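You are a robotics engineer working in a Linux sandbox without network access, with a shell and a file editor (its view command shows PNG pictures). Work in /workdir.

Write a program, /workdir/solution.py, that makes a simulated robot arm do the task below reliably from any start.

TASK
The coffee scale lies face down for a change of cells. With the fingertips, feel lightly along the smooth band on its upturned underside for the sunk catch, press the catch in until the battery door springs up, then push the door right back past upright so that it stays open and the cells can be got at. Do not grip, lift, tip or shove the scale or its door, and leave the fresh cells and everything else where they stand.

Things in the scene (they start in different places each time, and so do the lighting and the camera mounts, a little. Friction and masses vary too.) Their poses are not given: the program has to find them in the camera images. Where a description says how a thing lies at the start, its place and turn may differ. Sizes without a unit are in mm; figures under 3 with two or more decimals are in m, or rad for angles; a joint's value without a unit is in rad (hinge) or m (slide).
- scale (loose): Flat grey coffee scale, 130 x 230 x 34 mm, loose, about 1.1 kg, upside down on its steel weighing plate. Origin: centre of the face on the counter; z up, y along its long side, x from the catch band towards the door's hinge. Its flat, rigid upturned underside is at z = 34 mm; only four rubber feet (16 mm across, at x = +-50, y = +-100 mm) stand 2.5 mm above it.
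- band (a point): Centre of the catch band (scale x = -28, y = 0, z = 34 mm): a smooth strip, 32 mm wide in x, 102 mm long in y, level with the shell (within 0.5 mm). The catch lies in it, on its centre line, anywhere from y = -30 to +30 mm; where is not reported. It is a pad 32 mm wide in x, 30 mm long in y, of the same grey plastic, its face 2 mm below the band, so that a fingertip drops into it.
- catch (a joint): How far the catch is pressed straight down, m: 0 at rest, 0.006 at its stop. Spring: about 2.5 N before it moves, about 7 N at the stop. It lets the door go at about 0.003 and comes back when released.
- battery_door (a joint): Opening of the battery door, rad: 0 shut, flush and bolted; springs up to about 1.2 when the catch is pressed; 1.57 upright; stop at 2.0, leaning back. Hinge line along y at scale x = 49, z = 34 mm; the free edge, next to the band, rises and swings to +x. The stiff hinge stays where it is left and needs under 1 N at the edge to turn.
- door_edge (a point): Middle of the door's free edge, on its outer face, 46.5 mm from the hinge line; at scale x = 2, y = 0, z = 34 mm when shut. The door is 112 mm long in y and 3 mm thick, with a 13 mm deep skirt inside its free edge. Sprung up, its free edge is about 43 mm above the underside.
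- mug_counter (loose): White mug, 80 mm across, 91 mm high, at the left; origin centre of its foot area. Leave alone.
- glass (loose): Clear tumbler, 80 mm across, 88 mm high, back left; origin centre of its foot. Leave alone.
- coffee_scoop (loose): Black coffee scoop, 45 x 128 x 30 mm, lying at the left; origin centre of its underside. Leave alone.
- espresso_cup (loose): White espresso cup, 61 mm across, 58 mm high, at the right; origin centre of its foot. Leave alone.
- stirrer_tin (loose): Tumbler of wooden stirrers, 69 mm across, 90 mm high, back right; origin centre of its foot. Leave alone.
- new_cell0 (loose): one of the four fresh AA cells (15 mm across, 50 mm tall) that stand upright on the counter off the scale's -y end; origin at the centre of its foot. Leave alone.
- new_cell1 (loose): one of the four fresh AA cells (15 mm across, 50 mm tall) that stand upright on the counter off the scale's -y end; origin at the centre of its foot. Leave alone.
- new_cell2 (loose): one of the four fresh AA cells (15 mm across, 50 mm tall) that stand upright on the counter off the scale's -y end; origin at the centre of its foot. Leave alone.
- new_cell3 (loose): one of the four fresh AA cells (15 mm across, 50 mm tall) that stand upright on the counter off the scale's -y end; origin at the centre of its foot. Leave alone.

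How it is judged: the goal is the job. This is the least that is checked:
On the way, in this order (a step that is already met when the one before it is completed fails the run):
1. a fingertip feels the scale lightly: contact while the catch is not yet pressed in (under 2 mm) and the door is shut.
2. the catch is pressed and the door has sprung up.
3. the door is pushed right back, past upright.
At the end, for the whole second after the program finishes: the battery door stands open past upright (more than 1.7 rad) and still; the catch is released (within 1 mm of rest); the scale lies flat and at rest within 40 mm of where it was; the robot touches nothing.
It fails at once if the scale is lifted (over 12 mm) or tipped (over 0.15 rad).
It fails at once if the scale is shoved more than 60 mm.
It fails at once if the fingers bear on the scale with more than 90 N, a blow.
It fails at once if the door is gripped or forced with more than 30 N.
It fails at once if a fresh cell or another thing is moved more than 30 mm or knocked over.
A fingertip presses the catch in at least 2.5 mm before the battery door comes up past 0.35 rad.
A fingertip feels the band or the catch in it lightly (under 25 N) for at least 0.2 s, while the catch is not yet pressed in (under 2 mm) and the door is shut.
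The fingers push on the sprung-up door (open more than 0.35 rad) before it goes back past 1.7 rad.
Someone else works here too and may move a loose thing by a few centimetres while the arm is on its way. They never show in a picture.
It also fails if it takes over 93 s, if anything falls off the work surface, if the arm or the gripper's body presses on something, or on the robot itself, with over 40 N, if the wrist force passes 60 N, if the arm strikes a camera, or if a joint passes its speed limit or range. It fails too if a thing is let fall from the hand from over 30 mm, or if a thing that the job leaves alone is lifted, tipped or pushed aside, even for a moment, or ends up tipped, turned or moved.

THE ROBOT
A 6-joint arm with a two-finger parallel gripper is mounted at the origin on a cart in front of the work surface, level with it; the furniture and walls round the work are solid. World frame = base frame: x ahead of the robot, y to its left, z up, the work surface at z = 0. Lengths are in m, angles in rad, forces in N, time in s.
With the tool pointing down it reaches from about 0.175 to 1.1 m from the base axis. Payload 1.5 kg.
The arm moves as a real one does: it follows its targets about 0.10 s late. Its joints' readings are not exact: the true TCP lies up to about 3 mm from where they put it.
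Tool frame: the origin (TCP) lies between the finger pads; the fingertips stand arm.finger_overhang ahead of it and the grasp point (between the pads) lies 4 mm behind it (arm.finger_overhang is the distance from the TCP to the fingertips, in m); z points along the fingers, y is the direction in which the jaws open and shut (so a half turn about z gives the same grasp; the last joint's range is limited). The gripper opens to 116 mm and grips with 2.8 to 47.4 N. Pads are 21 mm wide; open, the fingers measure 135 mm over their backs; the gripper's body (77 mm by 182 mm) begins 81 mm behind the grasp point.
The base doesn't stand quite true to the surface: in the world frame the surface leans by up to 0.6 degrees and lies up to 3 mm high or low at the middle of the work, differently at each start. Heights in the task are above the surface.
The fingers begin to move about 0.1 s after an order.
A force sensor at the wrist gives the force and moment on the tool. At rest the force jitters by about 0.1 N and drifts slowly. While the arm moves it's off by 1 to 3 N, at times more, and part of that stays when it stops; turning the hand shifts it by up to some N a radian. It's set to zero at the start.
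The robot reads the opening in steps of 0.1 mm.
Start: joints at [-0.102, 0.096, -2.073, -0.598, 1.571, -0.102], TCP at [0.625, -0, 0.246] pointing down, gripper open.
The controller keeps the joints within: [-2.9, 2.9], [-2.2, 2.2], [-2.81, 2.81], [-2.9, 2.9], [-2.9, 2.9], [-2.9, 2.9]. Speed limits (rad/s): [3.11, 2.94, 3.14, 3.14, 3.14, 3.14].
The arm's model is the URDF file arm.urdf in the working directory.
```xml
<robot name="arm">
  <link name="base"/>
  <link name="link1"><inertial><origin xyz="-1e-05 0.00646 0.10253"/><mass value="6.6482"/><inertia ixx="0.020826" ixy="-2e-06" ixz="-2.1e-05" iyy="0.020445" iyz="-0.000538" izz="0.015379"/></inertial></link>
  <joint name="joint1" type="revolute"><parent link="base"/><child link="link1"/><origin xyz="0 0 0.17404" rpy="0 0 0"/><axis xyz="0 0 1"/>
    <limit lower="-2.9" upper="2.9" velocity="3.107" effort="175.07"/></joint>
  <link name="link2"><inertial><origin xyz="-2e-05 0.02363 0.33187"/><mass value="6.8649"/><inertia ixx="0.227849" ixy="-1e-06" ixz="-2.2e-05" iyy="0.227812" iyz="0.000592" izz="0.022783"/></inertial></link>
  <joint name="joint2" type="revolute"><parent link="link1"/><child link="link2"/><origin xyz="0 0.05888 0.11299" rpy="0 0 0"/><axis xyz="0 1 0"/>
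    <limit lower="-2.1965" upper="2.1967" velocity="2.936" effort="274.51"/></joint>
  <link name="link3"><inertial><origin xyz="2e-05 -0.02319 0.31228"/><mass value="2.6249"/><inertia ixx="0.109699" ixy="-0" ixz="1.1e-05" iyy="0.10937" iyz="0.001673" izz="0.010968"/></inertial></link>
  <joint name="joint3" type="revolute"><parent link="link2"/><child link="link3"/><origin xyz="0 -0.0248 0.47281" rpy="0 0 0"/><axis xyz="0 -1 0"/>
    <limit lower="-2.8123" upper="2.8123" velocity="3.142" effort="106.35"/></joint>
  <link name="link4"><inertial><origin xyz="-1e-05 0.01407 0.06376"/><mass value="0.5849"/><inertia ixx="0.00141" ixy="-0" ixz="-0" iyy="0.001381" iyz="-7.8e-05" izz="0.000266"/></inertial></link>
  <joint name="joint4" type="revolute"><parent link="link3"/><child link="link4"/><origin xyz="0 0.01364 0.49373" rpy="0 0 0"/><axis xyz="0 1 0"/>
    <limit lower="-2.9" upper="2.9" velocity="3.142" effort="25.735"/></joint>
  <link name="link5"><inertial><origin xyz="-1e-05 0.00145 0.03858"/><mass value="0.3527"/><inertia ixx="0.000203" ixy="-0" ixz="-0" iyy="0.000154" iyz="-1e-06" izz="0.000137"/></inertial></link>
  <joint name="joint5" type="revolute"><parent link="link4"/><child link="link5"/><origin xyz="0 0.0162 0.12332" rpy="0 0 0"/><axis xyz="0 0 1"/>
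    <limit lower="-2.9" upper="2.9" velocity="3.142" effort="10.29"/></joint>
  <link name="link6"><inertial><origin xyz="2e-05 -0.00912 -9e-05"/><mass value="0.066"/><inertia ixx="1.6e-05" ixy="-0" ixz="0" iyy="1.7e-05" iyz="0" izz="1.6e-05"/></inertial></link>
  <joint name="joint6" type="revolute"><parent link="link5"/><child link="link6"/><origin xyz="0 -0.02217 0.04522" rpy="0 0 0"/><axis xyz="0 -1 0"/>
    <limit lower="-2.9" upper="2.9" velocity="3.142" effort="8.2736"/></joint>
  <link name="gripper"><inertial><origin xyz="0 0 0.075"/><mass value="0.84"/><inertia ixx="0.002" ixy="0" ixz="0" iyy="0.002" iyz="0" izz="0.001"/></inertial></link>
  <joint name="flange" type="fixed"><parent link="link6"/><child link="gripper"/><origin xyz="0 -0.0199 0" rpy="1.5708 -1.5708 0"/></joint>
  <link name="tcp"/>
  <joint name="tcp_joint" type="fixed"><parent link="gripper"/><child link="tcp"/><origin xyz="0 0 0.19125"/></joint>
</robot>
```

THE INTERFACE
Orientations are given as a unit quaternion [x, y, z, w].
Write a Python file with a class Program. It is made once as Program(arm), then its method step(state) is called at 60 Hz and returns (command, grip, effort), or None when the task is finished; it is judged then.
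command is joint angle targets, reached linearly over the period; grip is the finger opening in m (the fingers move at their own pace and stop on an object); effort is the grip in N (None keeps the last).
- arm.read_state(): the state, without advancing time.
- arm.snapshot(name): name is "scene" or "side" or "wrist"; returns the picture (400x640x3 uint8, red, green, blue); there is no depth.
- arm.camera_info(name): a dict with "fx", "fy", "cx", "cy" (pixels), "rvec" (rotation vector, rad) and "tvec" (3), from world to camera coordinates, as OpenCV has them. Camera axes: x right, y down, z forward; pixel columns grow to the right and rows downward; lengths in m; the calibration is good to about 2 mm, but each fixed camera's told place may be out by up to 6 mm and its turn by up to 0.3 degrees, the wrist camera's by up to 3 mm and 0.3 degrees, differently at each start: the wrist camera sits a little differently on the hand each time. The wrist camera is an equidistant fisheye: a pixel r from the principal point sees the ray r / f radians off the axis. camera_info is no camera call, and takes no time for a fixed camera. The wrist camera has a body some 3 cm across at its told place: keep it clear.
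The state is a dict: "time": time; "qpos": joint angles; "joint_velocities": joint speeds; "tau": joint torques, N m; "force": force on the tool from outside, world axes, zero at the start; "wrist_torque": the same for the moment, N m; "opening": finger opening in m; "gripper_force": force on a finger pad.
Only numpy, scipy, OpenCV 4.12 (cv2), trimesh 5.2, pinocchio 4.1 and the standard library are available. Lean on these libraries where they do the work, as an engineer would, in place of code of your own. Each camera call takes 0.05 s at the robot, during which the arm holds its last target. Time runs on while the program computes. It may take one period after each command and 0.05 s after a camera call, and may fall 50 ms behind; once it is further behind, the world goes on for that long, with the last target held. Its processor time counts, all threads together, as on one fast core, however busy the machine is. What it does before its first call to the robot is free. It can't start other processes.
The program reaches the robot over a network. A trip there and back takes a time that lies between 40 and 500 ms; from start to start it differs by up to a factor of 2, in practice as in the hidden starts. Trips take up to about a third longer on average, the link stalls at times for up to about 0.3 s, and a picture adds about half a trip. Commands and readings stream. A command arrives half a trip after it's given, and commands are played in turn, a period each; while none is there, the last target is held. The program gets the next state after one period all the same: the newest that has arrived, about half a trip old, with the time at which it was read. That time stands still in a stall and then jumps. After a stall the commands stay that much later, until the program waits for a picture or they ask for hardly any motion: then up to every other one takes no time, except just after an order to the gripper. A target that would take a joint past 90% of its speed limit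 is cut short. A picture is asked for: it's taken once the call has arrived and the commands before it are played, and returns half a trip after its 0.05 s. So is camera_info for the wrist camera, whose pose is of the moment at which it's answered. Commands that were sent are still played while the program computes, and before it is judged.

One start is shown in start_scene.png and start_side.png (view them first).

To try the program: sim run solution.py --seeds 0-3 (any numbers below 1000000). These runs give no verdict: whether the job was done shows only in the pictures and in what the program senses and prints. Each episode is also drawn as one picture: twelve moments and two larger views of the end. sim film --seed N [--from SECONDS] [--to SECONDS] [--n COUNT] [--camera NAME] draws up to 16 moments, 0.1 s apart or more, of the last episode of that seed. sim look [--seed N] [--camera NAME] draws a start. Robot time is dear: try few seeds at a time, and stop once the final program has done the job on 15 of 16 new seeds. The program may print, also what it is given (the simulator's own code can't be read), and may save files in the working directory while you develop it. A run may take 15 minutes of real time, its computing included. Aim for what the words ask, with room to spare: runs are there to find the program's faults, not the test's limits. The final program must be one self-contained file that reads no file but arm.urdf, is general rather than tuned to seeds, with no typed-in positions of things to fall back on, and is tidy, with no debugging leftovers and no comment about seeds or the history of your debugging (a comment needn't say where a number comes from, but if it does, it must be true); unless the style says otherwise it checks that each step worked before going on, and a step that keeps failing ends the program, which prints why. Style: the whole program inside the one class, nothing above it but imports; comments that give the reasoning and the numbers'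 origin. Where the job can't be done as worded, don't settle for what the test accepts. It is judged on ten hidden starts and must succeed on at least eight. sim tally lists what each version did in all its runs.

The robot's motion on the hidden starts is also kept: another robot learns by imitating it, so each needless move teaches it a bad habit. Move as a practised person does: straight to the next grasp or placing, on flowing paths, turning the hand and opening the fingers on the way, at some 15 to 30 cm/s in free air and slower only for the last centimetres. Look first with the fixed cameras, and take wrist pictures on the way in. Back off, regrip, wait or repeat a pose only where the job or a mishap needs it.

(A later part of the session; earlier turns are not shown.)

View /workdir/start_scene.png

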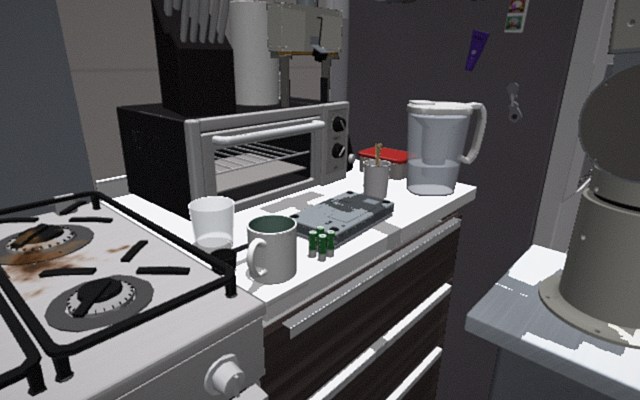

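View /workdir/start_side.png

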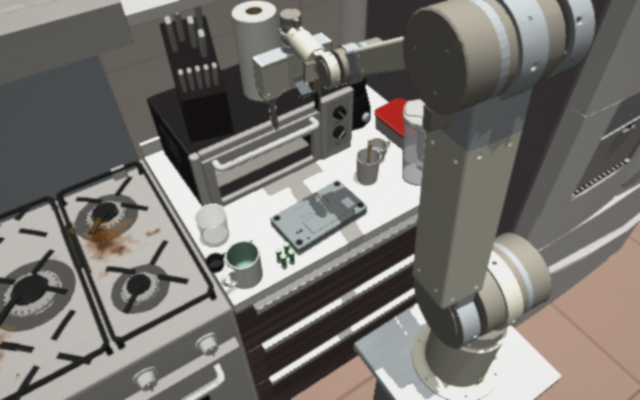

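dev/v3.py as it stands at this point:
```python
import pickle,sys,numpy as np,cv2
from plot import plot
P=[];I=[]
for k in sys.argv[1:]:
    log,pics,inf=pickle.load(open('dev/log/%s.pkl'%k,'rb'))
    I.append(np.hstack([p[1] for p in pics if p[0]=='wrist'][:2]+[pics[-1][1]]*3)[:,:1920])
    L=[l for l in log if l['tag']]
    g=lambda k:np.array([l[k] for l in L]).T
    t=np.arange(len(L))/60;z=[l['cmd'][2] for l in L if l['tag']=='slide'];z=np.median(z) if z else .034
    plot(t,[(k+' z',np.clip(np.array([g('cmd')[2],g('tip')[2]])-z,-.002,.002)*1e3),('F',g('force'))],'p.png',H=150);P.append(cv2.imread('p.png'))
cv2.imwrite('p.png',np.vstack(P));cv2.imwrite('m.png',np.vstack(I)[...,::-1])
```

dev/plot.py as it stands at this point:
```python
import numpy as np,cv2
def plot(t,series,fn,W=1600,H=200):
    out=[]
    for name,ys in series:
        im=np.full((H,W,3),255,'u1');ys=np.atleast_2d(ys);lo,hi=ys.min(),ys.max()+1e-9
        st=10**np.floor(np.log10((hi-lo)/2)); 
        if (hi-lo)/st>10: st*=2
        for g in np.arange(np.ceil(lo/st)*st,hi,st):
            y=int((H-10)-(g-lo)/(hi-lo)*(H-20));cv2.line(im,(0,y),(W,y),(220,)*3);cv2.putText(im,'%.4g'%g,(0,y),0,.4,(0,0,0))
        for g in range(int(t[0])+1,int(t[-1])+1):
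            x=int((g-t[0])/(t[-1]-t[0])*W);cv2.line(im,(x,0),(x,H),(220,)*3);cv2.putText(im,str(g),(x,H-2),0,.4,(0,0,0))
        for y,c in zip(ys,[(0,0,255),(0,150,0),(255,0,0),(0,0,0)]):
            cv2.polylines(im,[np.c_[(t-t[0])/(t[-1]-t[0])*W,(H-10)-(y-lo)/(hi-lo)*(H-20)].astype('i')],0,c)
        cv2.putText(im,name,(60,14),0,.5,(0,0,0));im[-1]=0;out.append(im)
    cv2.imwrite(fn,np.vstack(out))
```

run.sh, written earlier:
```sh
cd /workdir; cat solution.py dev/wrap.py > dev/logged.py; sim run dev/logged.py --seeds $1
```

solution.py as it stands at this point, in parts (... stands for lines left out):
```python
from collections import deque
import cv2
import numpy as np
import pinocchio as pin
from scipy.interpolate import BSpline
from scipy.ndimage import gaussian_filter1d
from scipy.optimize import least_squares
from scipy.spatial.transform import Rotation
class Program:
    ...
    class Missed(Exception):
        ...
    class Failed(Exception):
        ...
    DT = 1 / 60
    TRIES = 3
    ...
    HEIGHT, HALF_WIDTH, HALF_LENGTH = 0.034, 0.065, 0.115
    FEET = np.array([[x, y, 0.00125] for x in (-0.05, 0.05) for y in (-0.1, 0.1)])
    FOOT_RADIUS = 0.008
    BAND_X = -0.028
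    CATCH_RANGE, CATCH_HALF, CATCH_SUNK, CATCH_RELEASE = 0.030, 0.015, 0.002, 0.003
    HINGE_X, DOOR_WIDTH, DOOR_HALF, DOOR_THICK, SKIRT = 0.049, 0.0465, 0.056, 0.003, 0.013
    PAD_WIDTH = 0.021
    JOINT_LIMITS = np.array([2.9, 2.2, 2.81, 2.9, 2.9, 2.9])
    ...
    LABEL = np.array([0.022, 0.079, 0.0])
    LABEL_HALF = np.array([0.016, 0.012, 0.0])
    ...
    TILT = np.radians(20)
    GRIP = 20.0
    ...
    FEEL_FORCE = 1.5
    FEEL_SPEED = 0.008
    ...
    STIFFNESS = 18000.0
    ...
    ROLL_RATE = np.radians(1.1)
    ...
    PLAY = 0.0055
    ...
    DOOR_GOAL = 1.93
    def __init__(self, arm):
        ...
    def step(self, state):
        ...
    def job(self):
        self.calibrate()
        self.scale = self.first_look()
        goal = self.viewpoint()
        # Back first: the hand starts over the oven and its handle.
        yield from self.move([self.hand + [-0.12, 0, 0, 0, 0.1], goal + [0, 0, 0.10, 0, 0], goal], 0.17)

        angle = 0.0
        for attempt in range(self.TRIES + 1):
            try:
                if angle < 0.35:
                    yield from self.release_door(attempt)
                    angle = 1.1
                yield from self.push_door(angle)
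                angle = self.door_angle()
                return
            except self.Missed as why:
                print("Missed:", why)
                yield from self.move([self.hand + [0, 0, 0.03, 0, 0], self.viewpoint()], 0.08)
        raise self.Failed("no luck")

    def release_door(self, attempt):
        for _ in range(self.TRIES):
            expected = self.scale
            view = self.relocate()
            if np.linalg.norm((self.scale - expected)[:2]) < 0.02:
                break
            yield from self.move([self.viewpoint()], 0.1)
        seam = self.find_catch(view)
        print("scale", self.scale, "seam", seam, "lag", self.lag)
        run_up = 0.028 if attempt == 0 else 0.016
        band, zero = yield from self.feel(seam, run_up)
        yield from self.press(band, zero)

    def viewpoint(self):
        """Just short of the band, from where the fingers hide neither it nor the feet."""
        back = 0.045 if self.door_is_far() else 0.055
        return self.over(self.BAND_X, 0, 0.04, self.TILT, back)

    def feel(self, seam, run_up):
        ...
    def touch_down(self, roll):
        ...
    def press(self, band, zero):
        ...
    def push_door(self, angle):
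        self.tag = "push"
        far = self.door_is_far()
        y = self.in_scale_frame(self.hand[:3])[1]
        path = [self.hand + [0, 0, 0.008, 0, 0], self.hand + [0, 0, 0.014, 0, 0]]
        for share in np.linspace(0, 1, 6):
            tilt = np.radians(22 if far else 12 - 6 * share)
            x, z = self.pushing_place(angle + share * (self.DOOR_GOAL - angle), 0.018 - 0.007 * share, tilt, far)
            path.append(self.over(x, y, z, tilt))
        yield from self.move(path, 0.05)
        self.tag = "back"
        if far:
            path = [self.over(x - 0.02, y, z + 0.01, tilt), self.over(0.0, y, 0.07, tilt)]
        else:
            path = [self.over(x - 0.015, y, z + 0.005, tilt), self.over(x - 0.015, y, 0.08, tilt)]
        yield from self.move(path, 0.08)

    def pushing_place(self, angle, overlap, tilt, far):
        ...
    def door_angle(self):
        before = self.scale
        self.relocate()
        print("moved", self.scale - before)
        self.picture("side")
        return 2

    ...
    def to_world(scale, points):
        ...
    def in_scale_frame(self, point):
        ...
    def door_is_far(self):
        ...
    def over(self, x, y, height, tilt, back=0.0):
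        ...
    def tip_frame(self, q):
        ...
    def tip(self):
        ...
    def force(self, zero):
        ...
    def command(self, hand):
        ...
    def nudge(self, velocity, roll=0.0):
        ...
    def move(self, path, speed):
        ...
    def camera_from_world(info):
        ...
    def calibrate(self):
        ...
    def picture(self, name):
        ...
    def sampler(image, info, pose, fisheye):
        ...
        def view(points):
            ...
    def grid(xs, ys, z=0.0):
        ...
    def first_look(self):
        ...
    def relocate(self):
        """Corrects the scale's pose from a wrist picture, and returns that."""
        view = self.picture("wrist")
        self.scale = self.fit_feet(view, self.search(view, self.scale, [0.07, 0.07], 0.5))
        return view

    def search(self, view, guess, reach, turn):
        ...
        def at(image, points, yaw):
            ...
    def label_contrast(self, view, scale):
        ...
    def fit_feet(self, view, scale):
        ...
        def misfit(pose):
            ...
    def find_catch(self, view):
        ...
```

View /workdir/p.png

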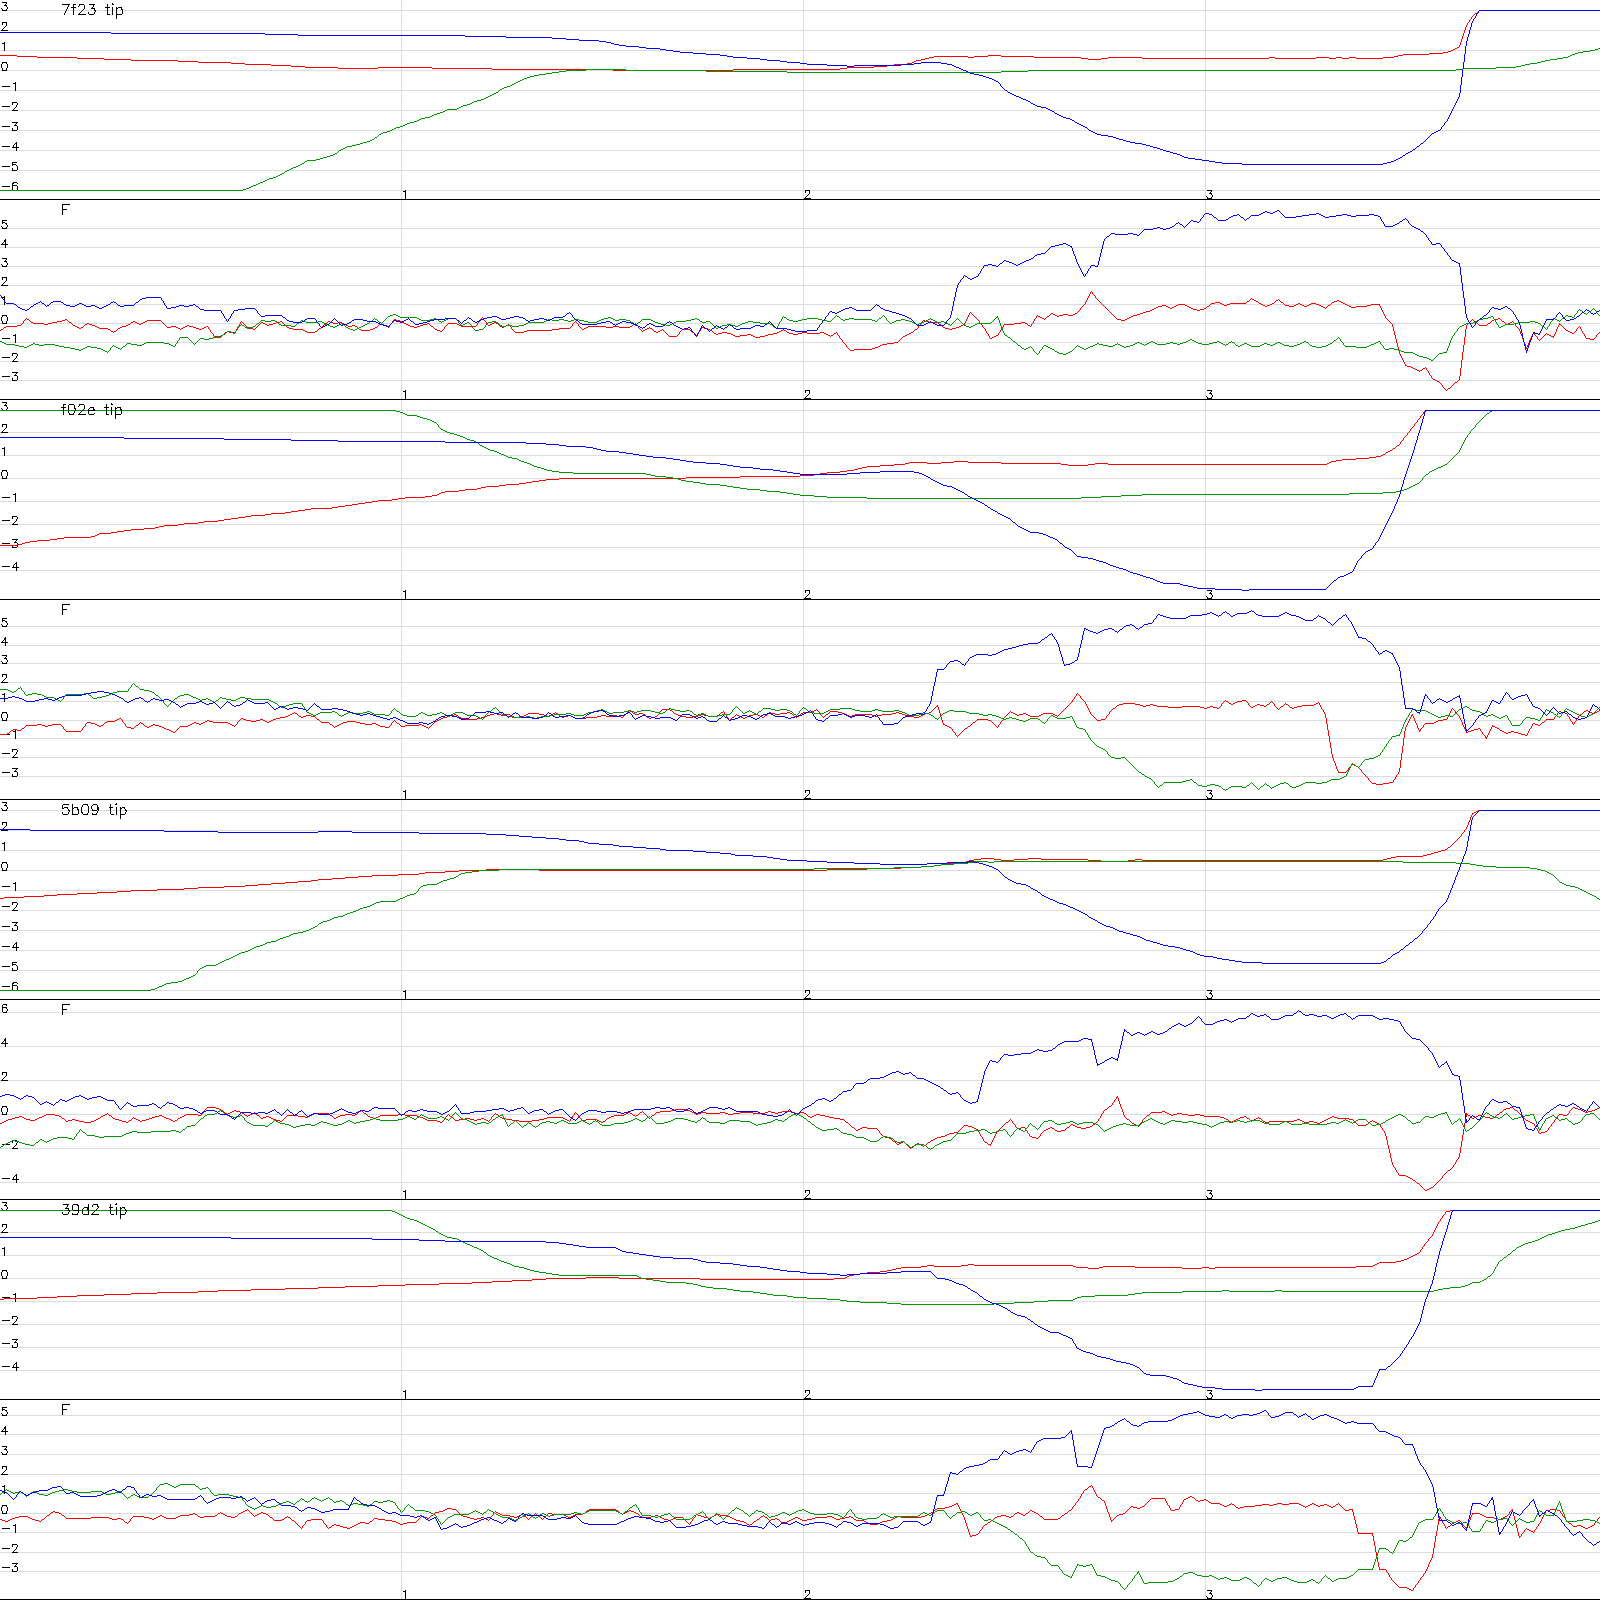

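```bash
cd /workdir; python3 - <<'E'
s=open('solution.py').read()
s=s.replace("path = [self.hand + [0, 0, 0.008, 0, 0], self.hand + [0, 0, 0.014, 0, 0]]","path = [self.hand + [0, 0, lift, 0, 0] for lift in (0.005, 0.010, 0.016)]")
s=s.replace("view = self.relocate()","view = yield from self.relocate()").replace("        self.relocate()\n","        yield from self.relocate()\n").replace("angle = self.door_angle()","angle = yield from self.door_angle()")
s=s.replace('''        view = self.picture("wrist")
''','''        for _ in range(7):  # the arm is 0.1 s behind its targets
            yield self.command(self.hand)
        view = self.picture("wrist")
''')
s=s.replace("back = 0.045 if self.door_is_far() else 0.055","back = 0.040 if self.door_is_far() else 0.055")
open('solution.py','w').write(s)
E
sh dev/run.sh 10,12,14,16 | tee dev/out.txt; python3 dev/v3.py $(grep -o 'log ....' dev/out.txt | cut -c5- | uniq)
```

View /workdir/p.png

View /workdir/m.png

```text
seed 10: ran (17.36 s, 0.07 s of it while the program computed)
  peaks (forces smoothed over 0.04 s; joint_speed as a share of its limit): {'wrist_N': 8.18, 'joint_speed': 0.59}
  printed:
    feet 4 0.00025
    scale [0.4861 0.0109 0.032  2.9704] seam 0.0007500000000000284 lag 0.3
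    band-vision 0.0020226799702244835
    edge -0.006502059983958312 band -9.298097158104424e-05
    press 0.004031877437894701 5.347785907847683
    feet 4 0.0003
    moved [-0.0001 -0.0022 -0.0018 -0.0052]
    log 1dd8
seed 12: ran (18.85 s, 0.07 s of it while the program computed)
  peaks (forces smoothed over 0.04 s; joint_speed as a share of its limit): {'wrist_N': 7.66, 'joint_speed': 0.58}
  printed:
    feet 4 0.00012
    scale [0.4767 0.024  0.035  3.19  ] seam -0.00899999999999998 lag 0.3
    band-vision -0.0016629939964193721
    edge -0.009042691780639246 band -0.00014030140721045525
    press 0.004081941070940499 4.969818891566396
    log 84b4
    feet 4 0.0001
    moved [ 0.0015 -0.0007  0.0018 -0.0026]
    log 84b4
seed 14: ran (17.88 s, 0.06 s of it while the program computed)
  peaks (forces smoothed over 0.04 s; joint_speed as a share of its limit): {'wrist_N': 5.86, 'joint_speed': 0.5}
  printed:
    feet 4 6e-05
    scale [ 0.5113 -0.0571  0.0318  3.4489] seam 0.008500000000000035 lag 0.3
    band-vision 0.0003873363764519827
    edge -0.0061650307237094484 band -1.2429368329708312e-05
    press 0.004084652710123602 5.455056048186763
    log 7242
    feet 4 0.00018
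    moved [0.0013 0.0009 0.0004 0.0006]
    log 7242
seed 16: ran (19.62 s, 0.07 s of it while the program computed)
  peaks (forces smoothed over 0.04 s; joint_speed as a share of its limit): {'wrist_N': 7.5, 'joint_speed': 0.56}
  printed:
    feet 4 0.0002
    scale [ 0.5116 -0.0439  0.0355  3.3703] seam 0.007250000000000034 lag 0.3
    band-vision -0.0005262251768476597
    edge -0.0012260866833210884 band -9.740396805703322e-05
    press 0.004058810169749044 5.497668343524667
    log bf01
    feet 4 0.00025
    moved [-0.     -0.      0.0012 -0.0047]
    log bf01
seed 10 drawn, picture: /workdir/pics/film_14_10.png
seed 12 drawn, picture: /workdir/pics/film_14_12.png
seed 14 drawn, picture: /workdir/pics/film_14_14.png
seed 16 drawn, picture: /workdir/pics/film_14_16.png
4 run
```

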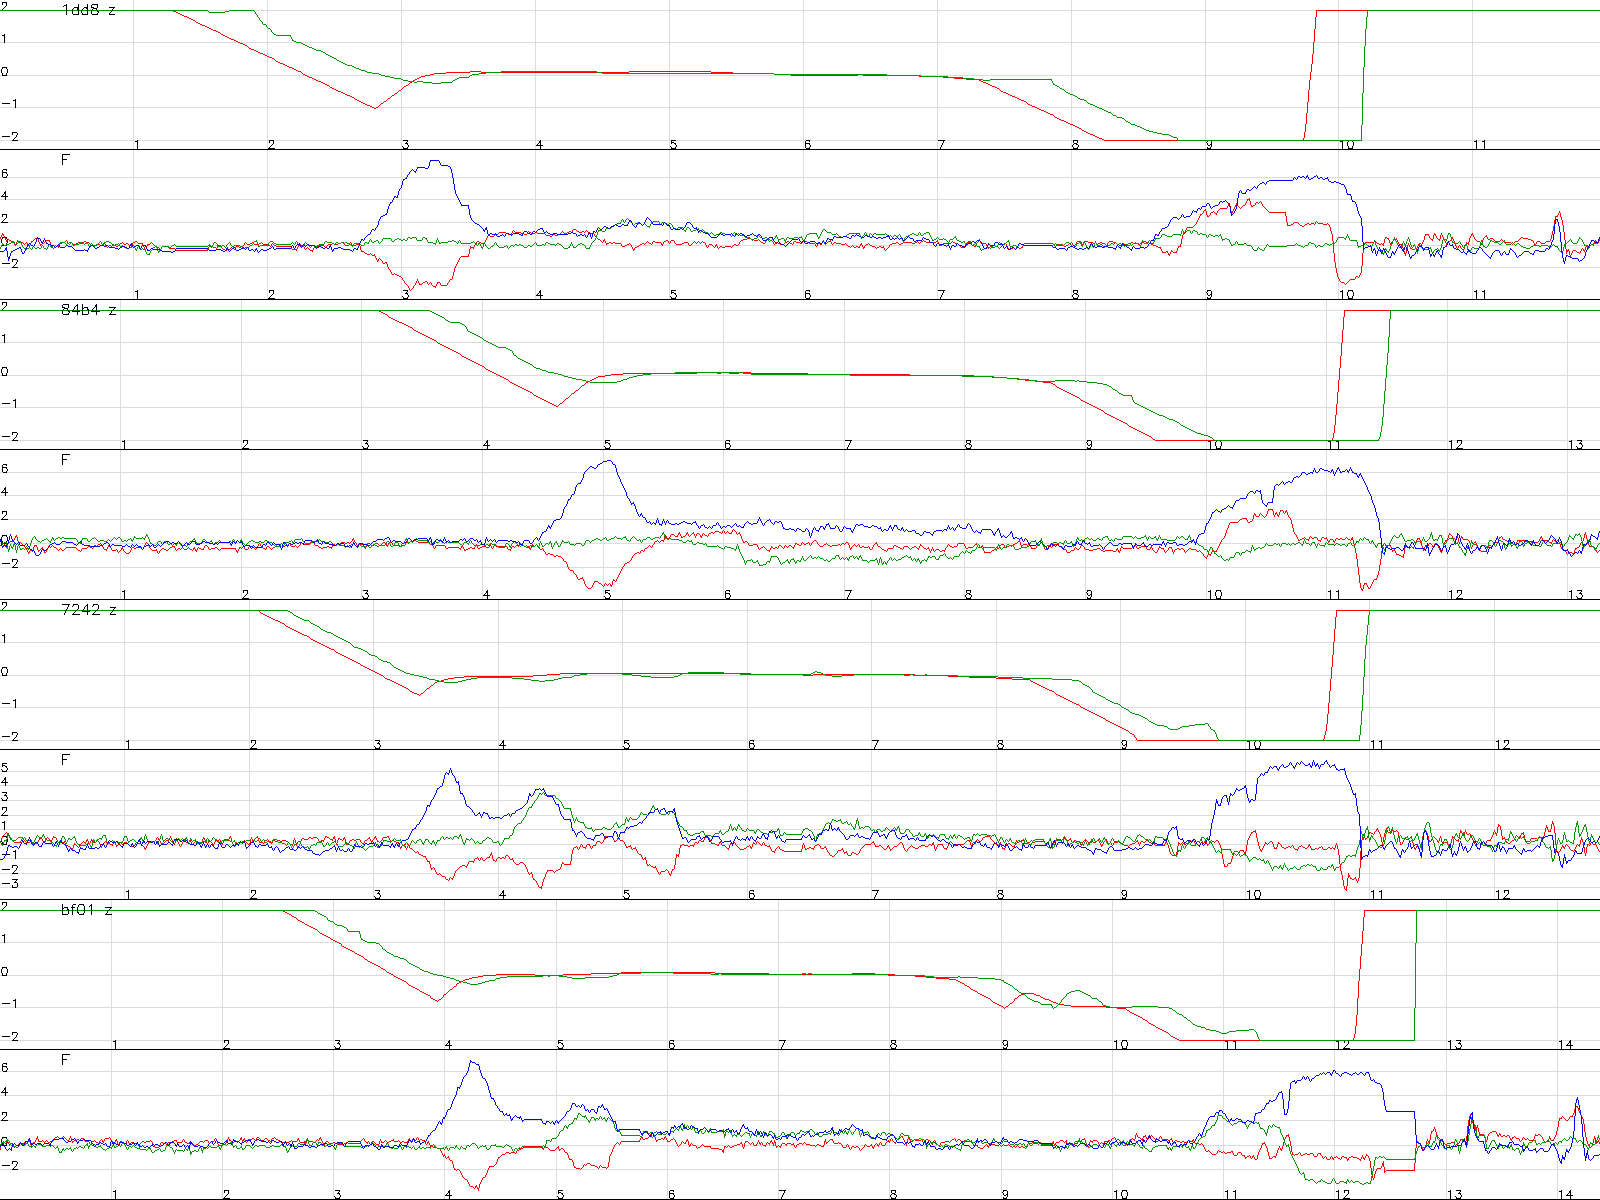

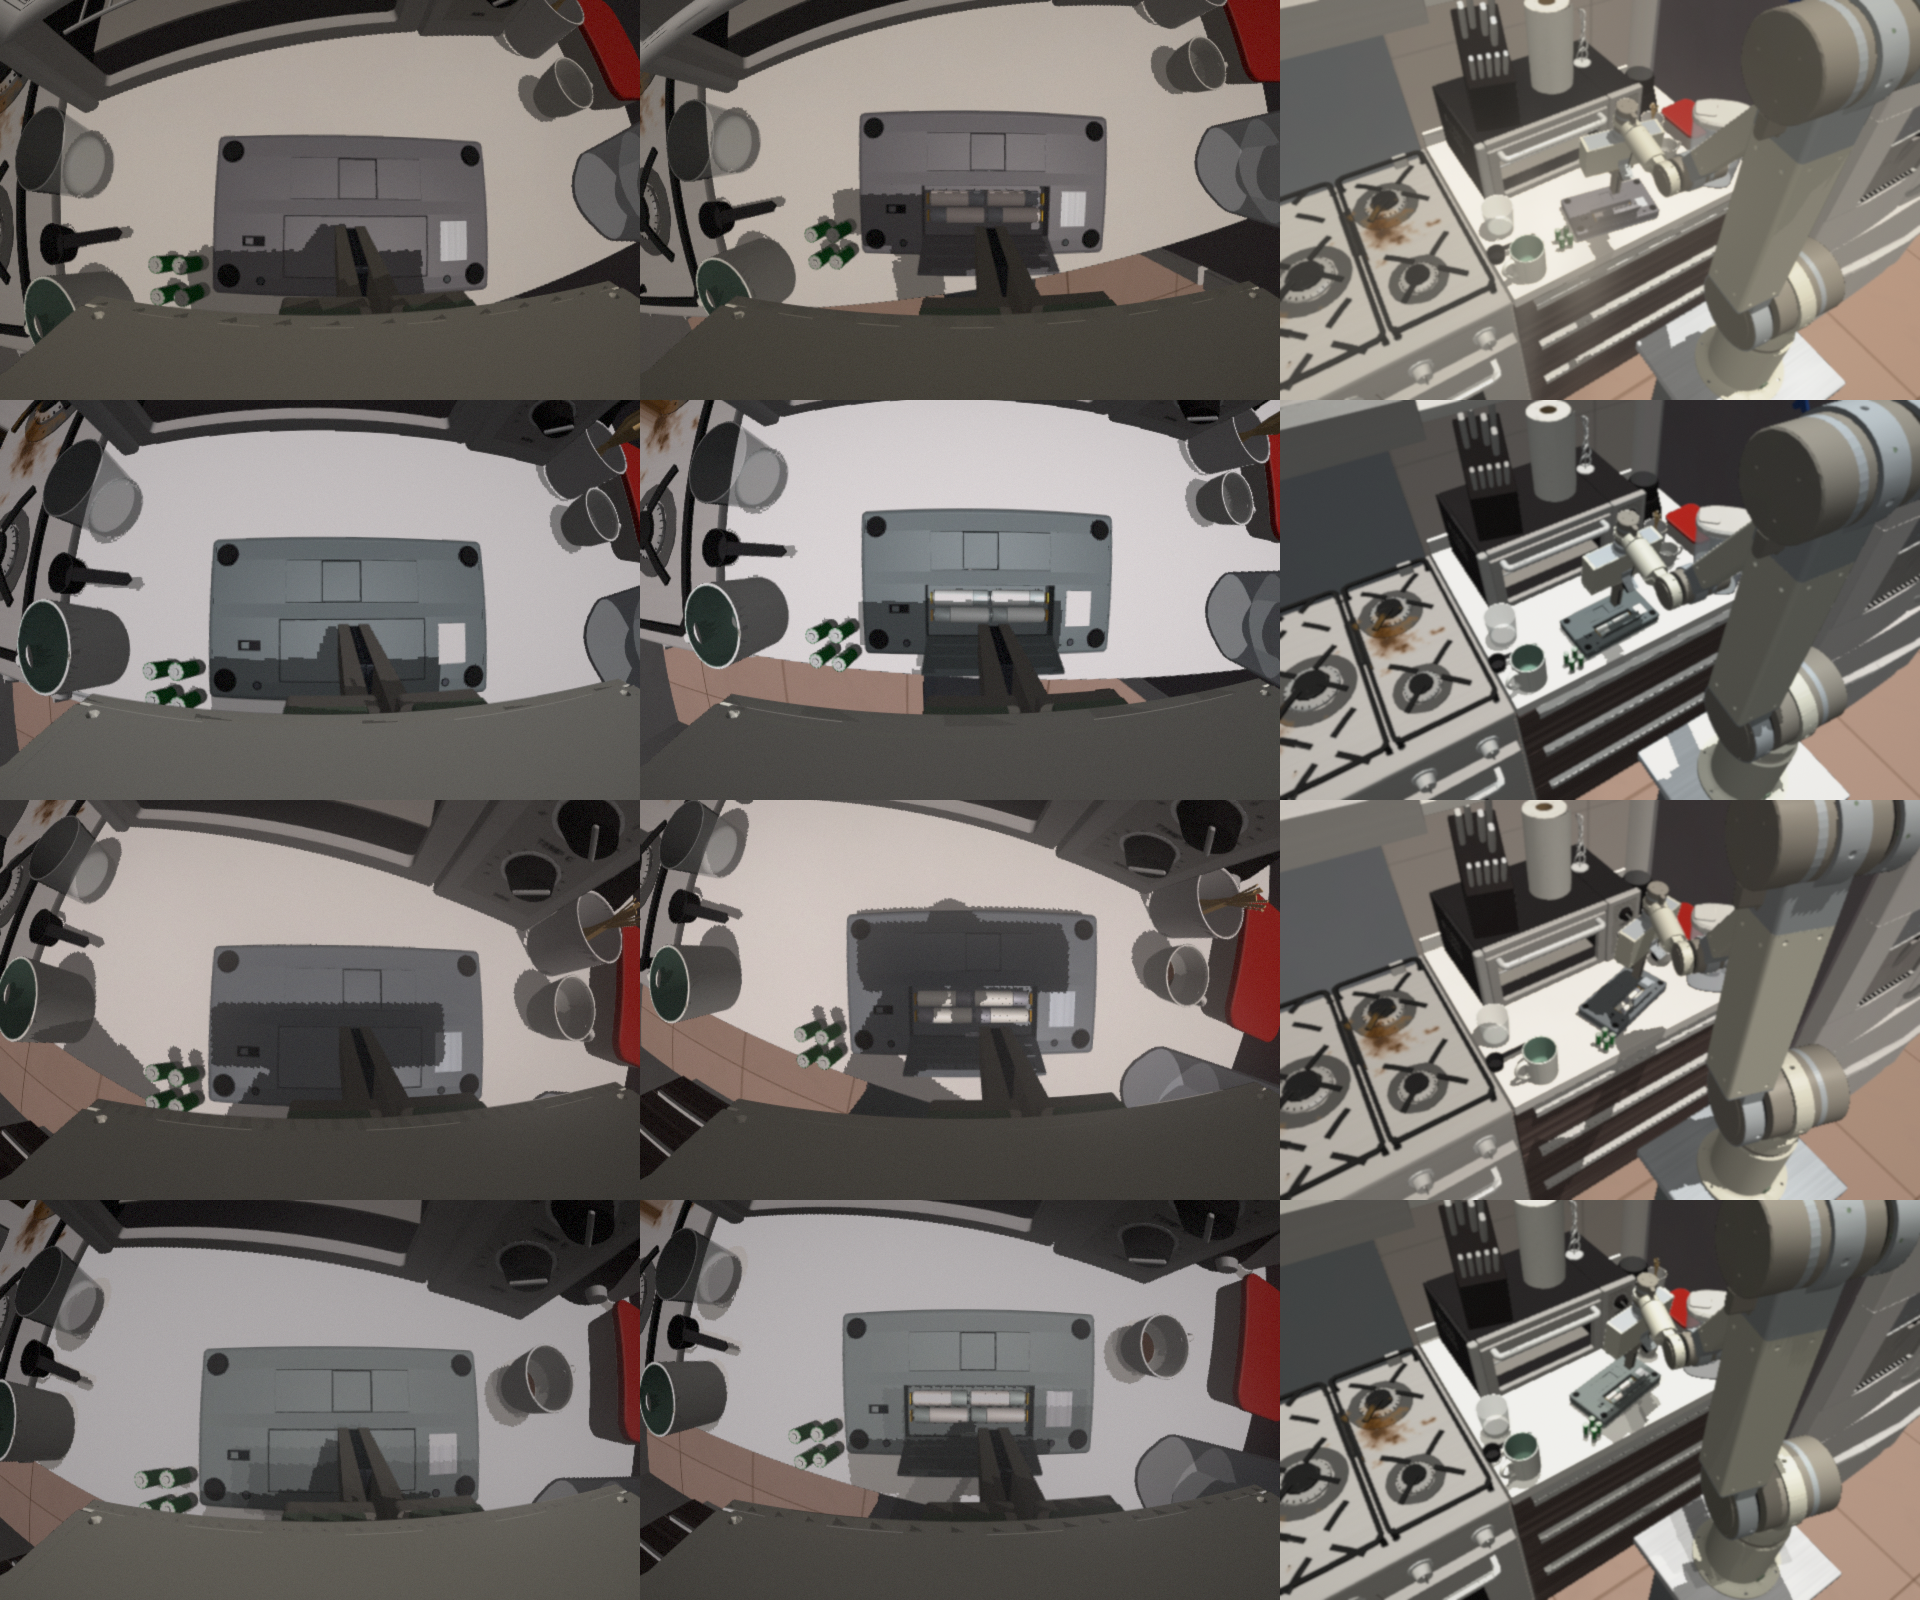

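```bash
cd /workdir; python3 - <<'E'
s=open('solution.py').read()
s+='''
    def find_door(self, view):
        """The angle at which the door's free edge shows, or None if it doesn't.

        The edge is a step in brightness that ends at the door's corners. Lines that run
        on past them, such as the outline of the scale, are discounted.
        """
        angles = np.arange(0.9, 2.1, 0.005)
        along = np.r_[np.linspace(0.032, self.DOOR_HALF - 0.002, 12), self.DOOR_HALF + np.linspace(0.003, 0.009, 4)]
        edge = self.grid(angles, np.r_[along, -along])
        edge[..., 2] = self.DOOR_WIDTH * np.sin(edge[..., 0])
        edge[..., 0] = self.HINGE_X - self.DOOR_WIDTH * np.cos(edge[..., 0])
        inner, outer = (view(self.to_world(self.scale, edge + [gap, 0, 0])) for gap in (-0.001, 0.001))
        step = np.clip(outer - inner, -0.4, 0.4).reshape(len(angles), 2, -1)
        score = (np.median(step[..., :12], axis=2) - np.median(step[..., 12:], axis=2).clip(0)).mean(axis=1)
        self.dbg = angles, score
        return angles[score.argmax()] if score.max() > 0.12 else None
'''
open('solution.py','w').write(s)
E
cat > dev/t2.py <<'E'
import sys,pickle,glob,time,numpy as np,cv2,os
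sys.path.insert(0,'.');from solution import Program as P
from plot import plot
np.set_printoptions(precision=4,suppress=True,linewidth=150)
out=[];pl=[]
for f in sorted(glob.glob('dev/log/*'),key=os.path.getmtime)[int(sys.argv[1]):]:
    log,pics,inf=pickle.load(open(f,'rb'))
    class A:
        finger_overhang=.008
        def read_state(s):return s.st
        def snapshot(s,n):return s.im
        def camera_info(s,n):return inf[n]
    a=A();a.st=pics[0][2];a.im=pics[0][1];p=P(a);p.calibrate();p.scale=p.first_look();s0=p.scale.copy();r=[];S=[]
    W=[x for x in pics if x[0]=='wrist']
    for n,a.im,a.st in (W[0],W[-1]):
        v=p.picture(n);p.scale=p.fit_feet(v,p.search(v,p.scale,[.07,.07],.5));th=p.find_door(v);S.append(p.dbg[1]);r+=[th,round(float(S[-1].max()),2)]
        if len(r)==2:d=p.scale-s0
    print(f,'far',p.door_is_far(),r,'side err',d,'qmin',min(l['qpos'][2] for l in log).round(2))
    plot(p.dbg[0]*10,[(f,np.array(S))],'p.png',W=800,H=150);pl.append(cv2.imread('p.png'))
if len(pl)%2:pl.append(pl[0]*0)
cv2.imwrite('p.png',np.vstack([np.hstack(pl[i:i+2]) for i in range(0,len(pl),2)]))
E
python3 dev/t2.py 0 | grep -v feet
```

View /workdir/p.png

```text
dev/log/a062.pkl far False [np.float64(1.3850000000000005), 0.2, np.float64(1.2750000000000004), 0.15] side err [ 0.0032 -0.006  -0.0057 -0.0128] qmin -2.66
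dev/log/f02e.pkl far True [None, 0.11, np.float64(1.975000000000001), 0.4] side err [-0.0024  0.0022 -0.0032  0.01  ] qmin -2.74
dev/log/39d2.pkl far True [np.float64(1.1700000000000004), 0.12, np.float64(1.970000000000001), 0.4] side err [-0.002   0.0005 -0.0042  0.0002] qmin -2.8
dev/log/7f23.pkl far True [None, 0.11, np.float64(1.930000000000001), 0.4] side err [ 0.0044 -0.0097  0.0003  0.0168] qmin -2.74
dev/log/5b09.pkl far True [np.float64(1.1950000000000003), 0.14, np.float64(1.9200000000000008), 0.4] side err [-0.0094 -0.012  -0.0044  0.0086] qmin -2.71
dev/log/84b4.pkl far False [np.float64(1.8800000000000008), 0.2, np.float64(1.9450000000000007), 0.22] side err [-0.0013 -0.006   0.001  -0.0008] qmin -2.69
dev/log/1dd8.pkl far False [np.float64(2.005000000000001), 0.27, np.float64(1.9800000000000009), 0.37] side err [ 0.0001 -0.0091 -0.002  -0.0104] qmin -2.67
dev/log/7242.pkl far False [np.float64(1.1050000000000002), 0.17, np.float64(1.9850000000000008), 0.13] side err [-0.0047 -0.005  -0.0022 -0.0118] qmin -2.59
dev/log/bf01.pkl far False [np.float64(1.5450000000000006), 0.14, np.float64(1.970000000000001), 0.21] side err [-0.0104  0.0021  0.0015 -0.0005] qmin -2.59
```

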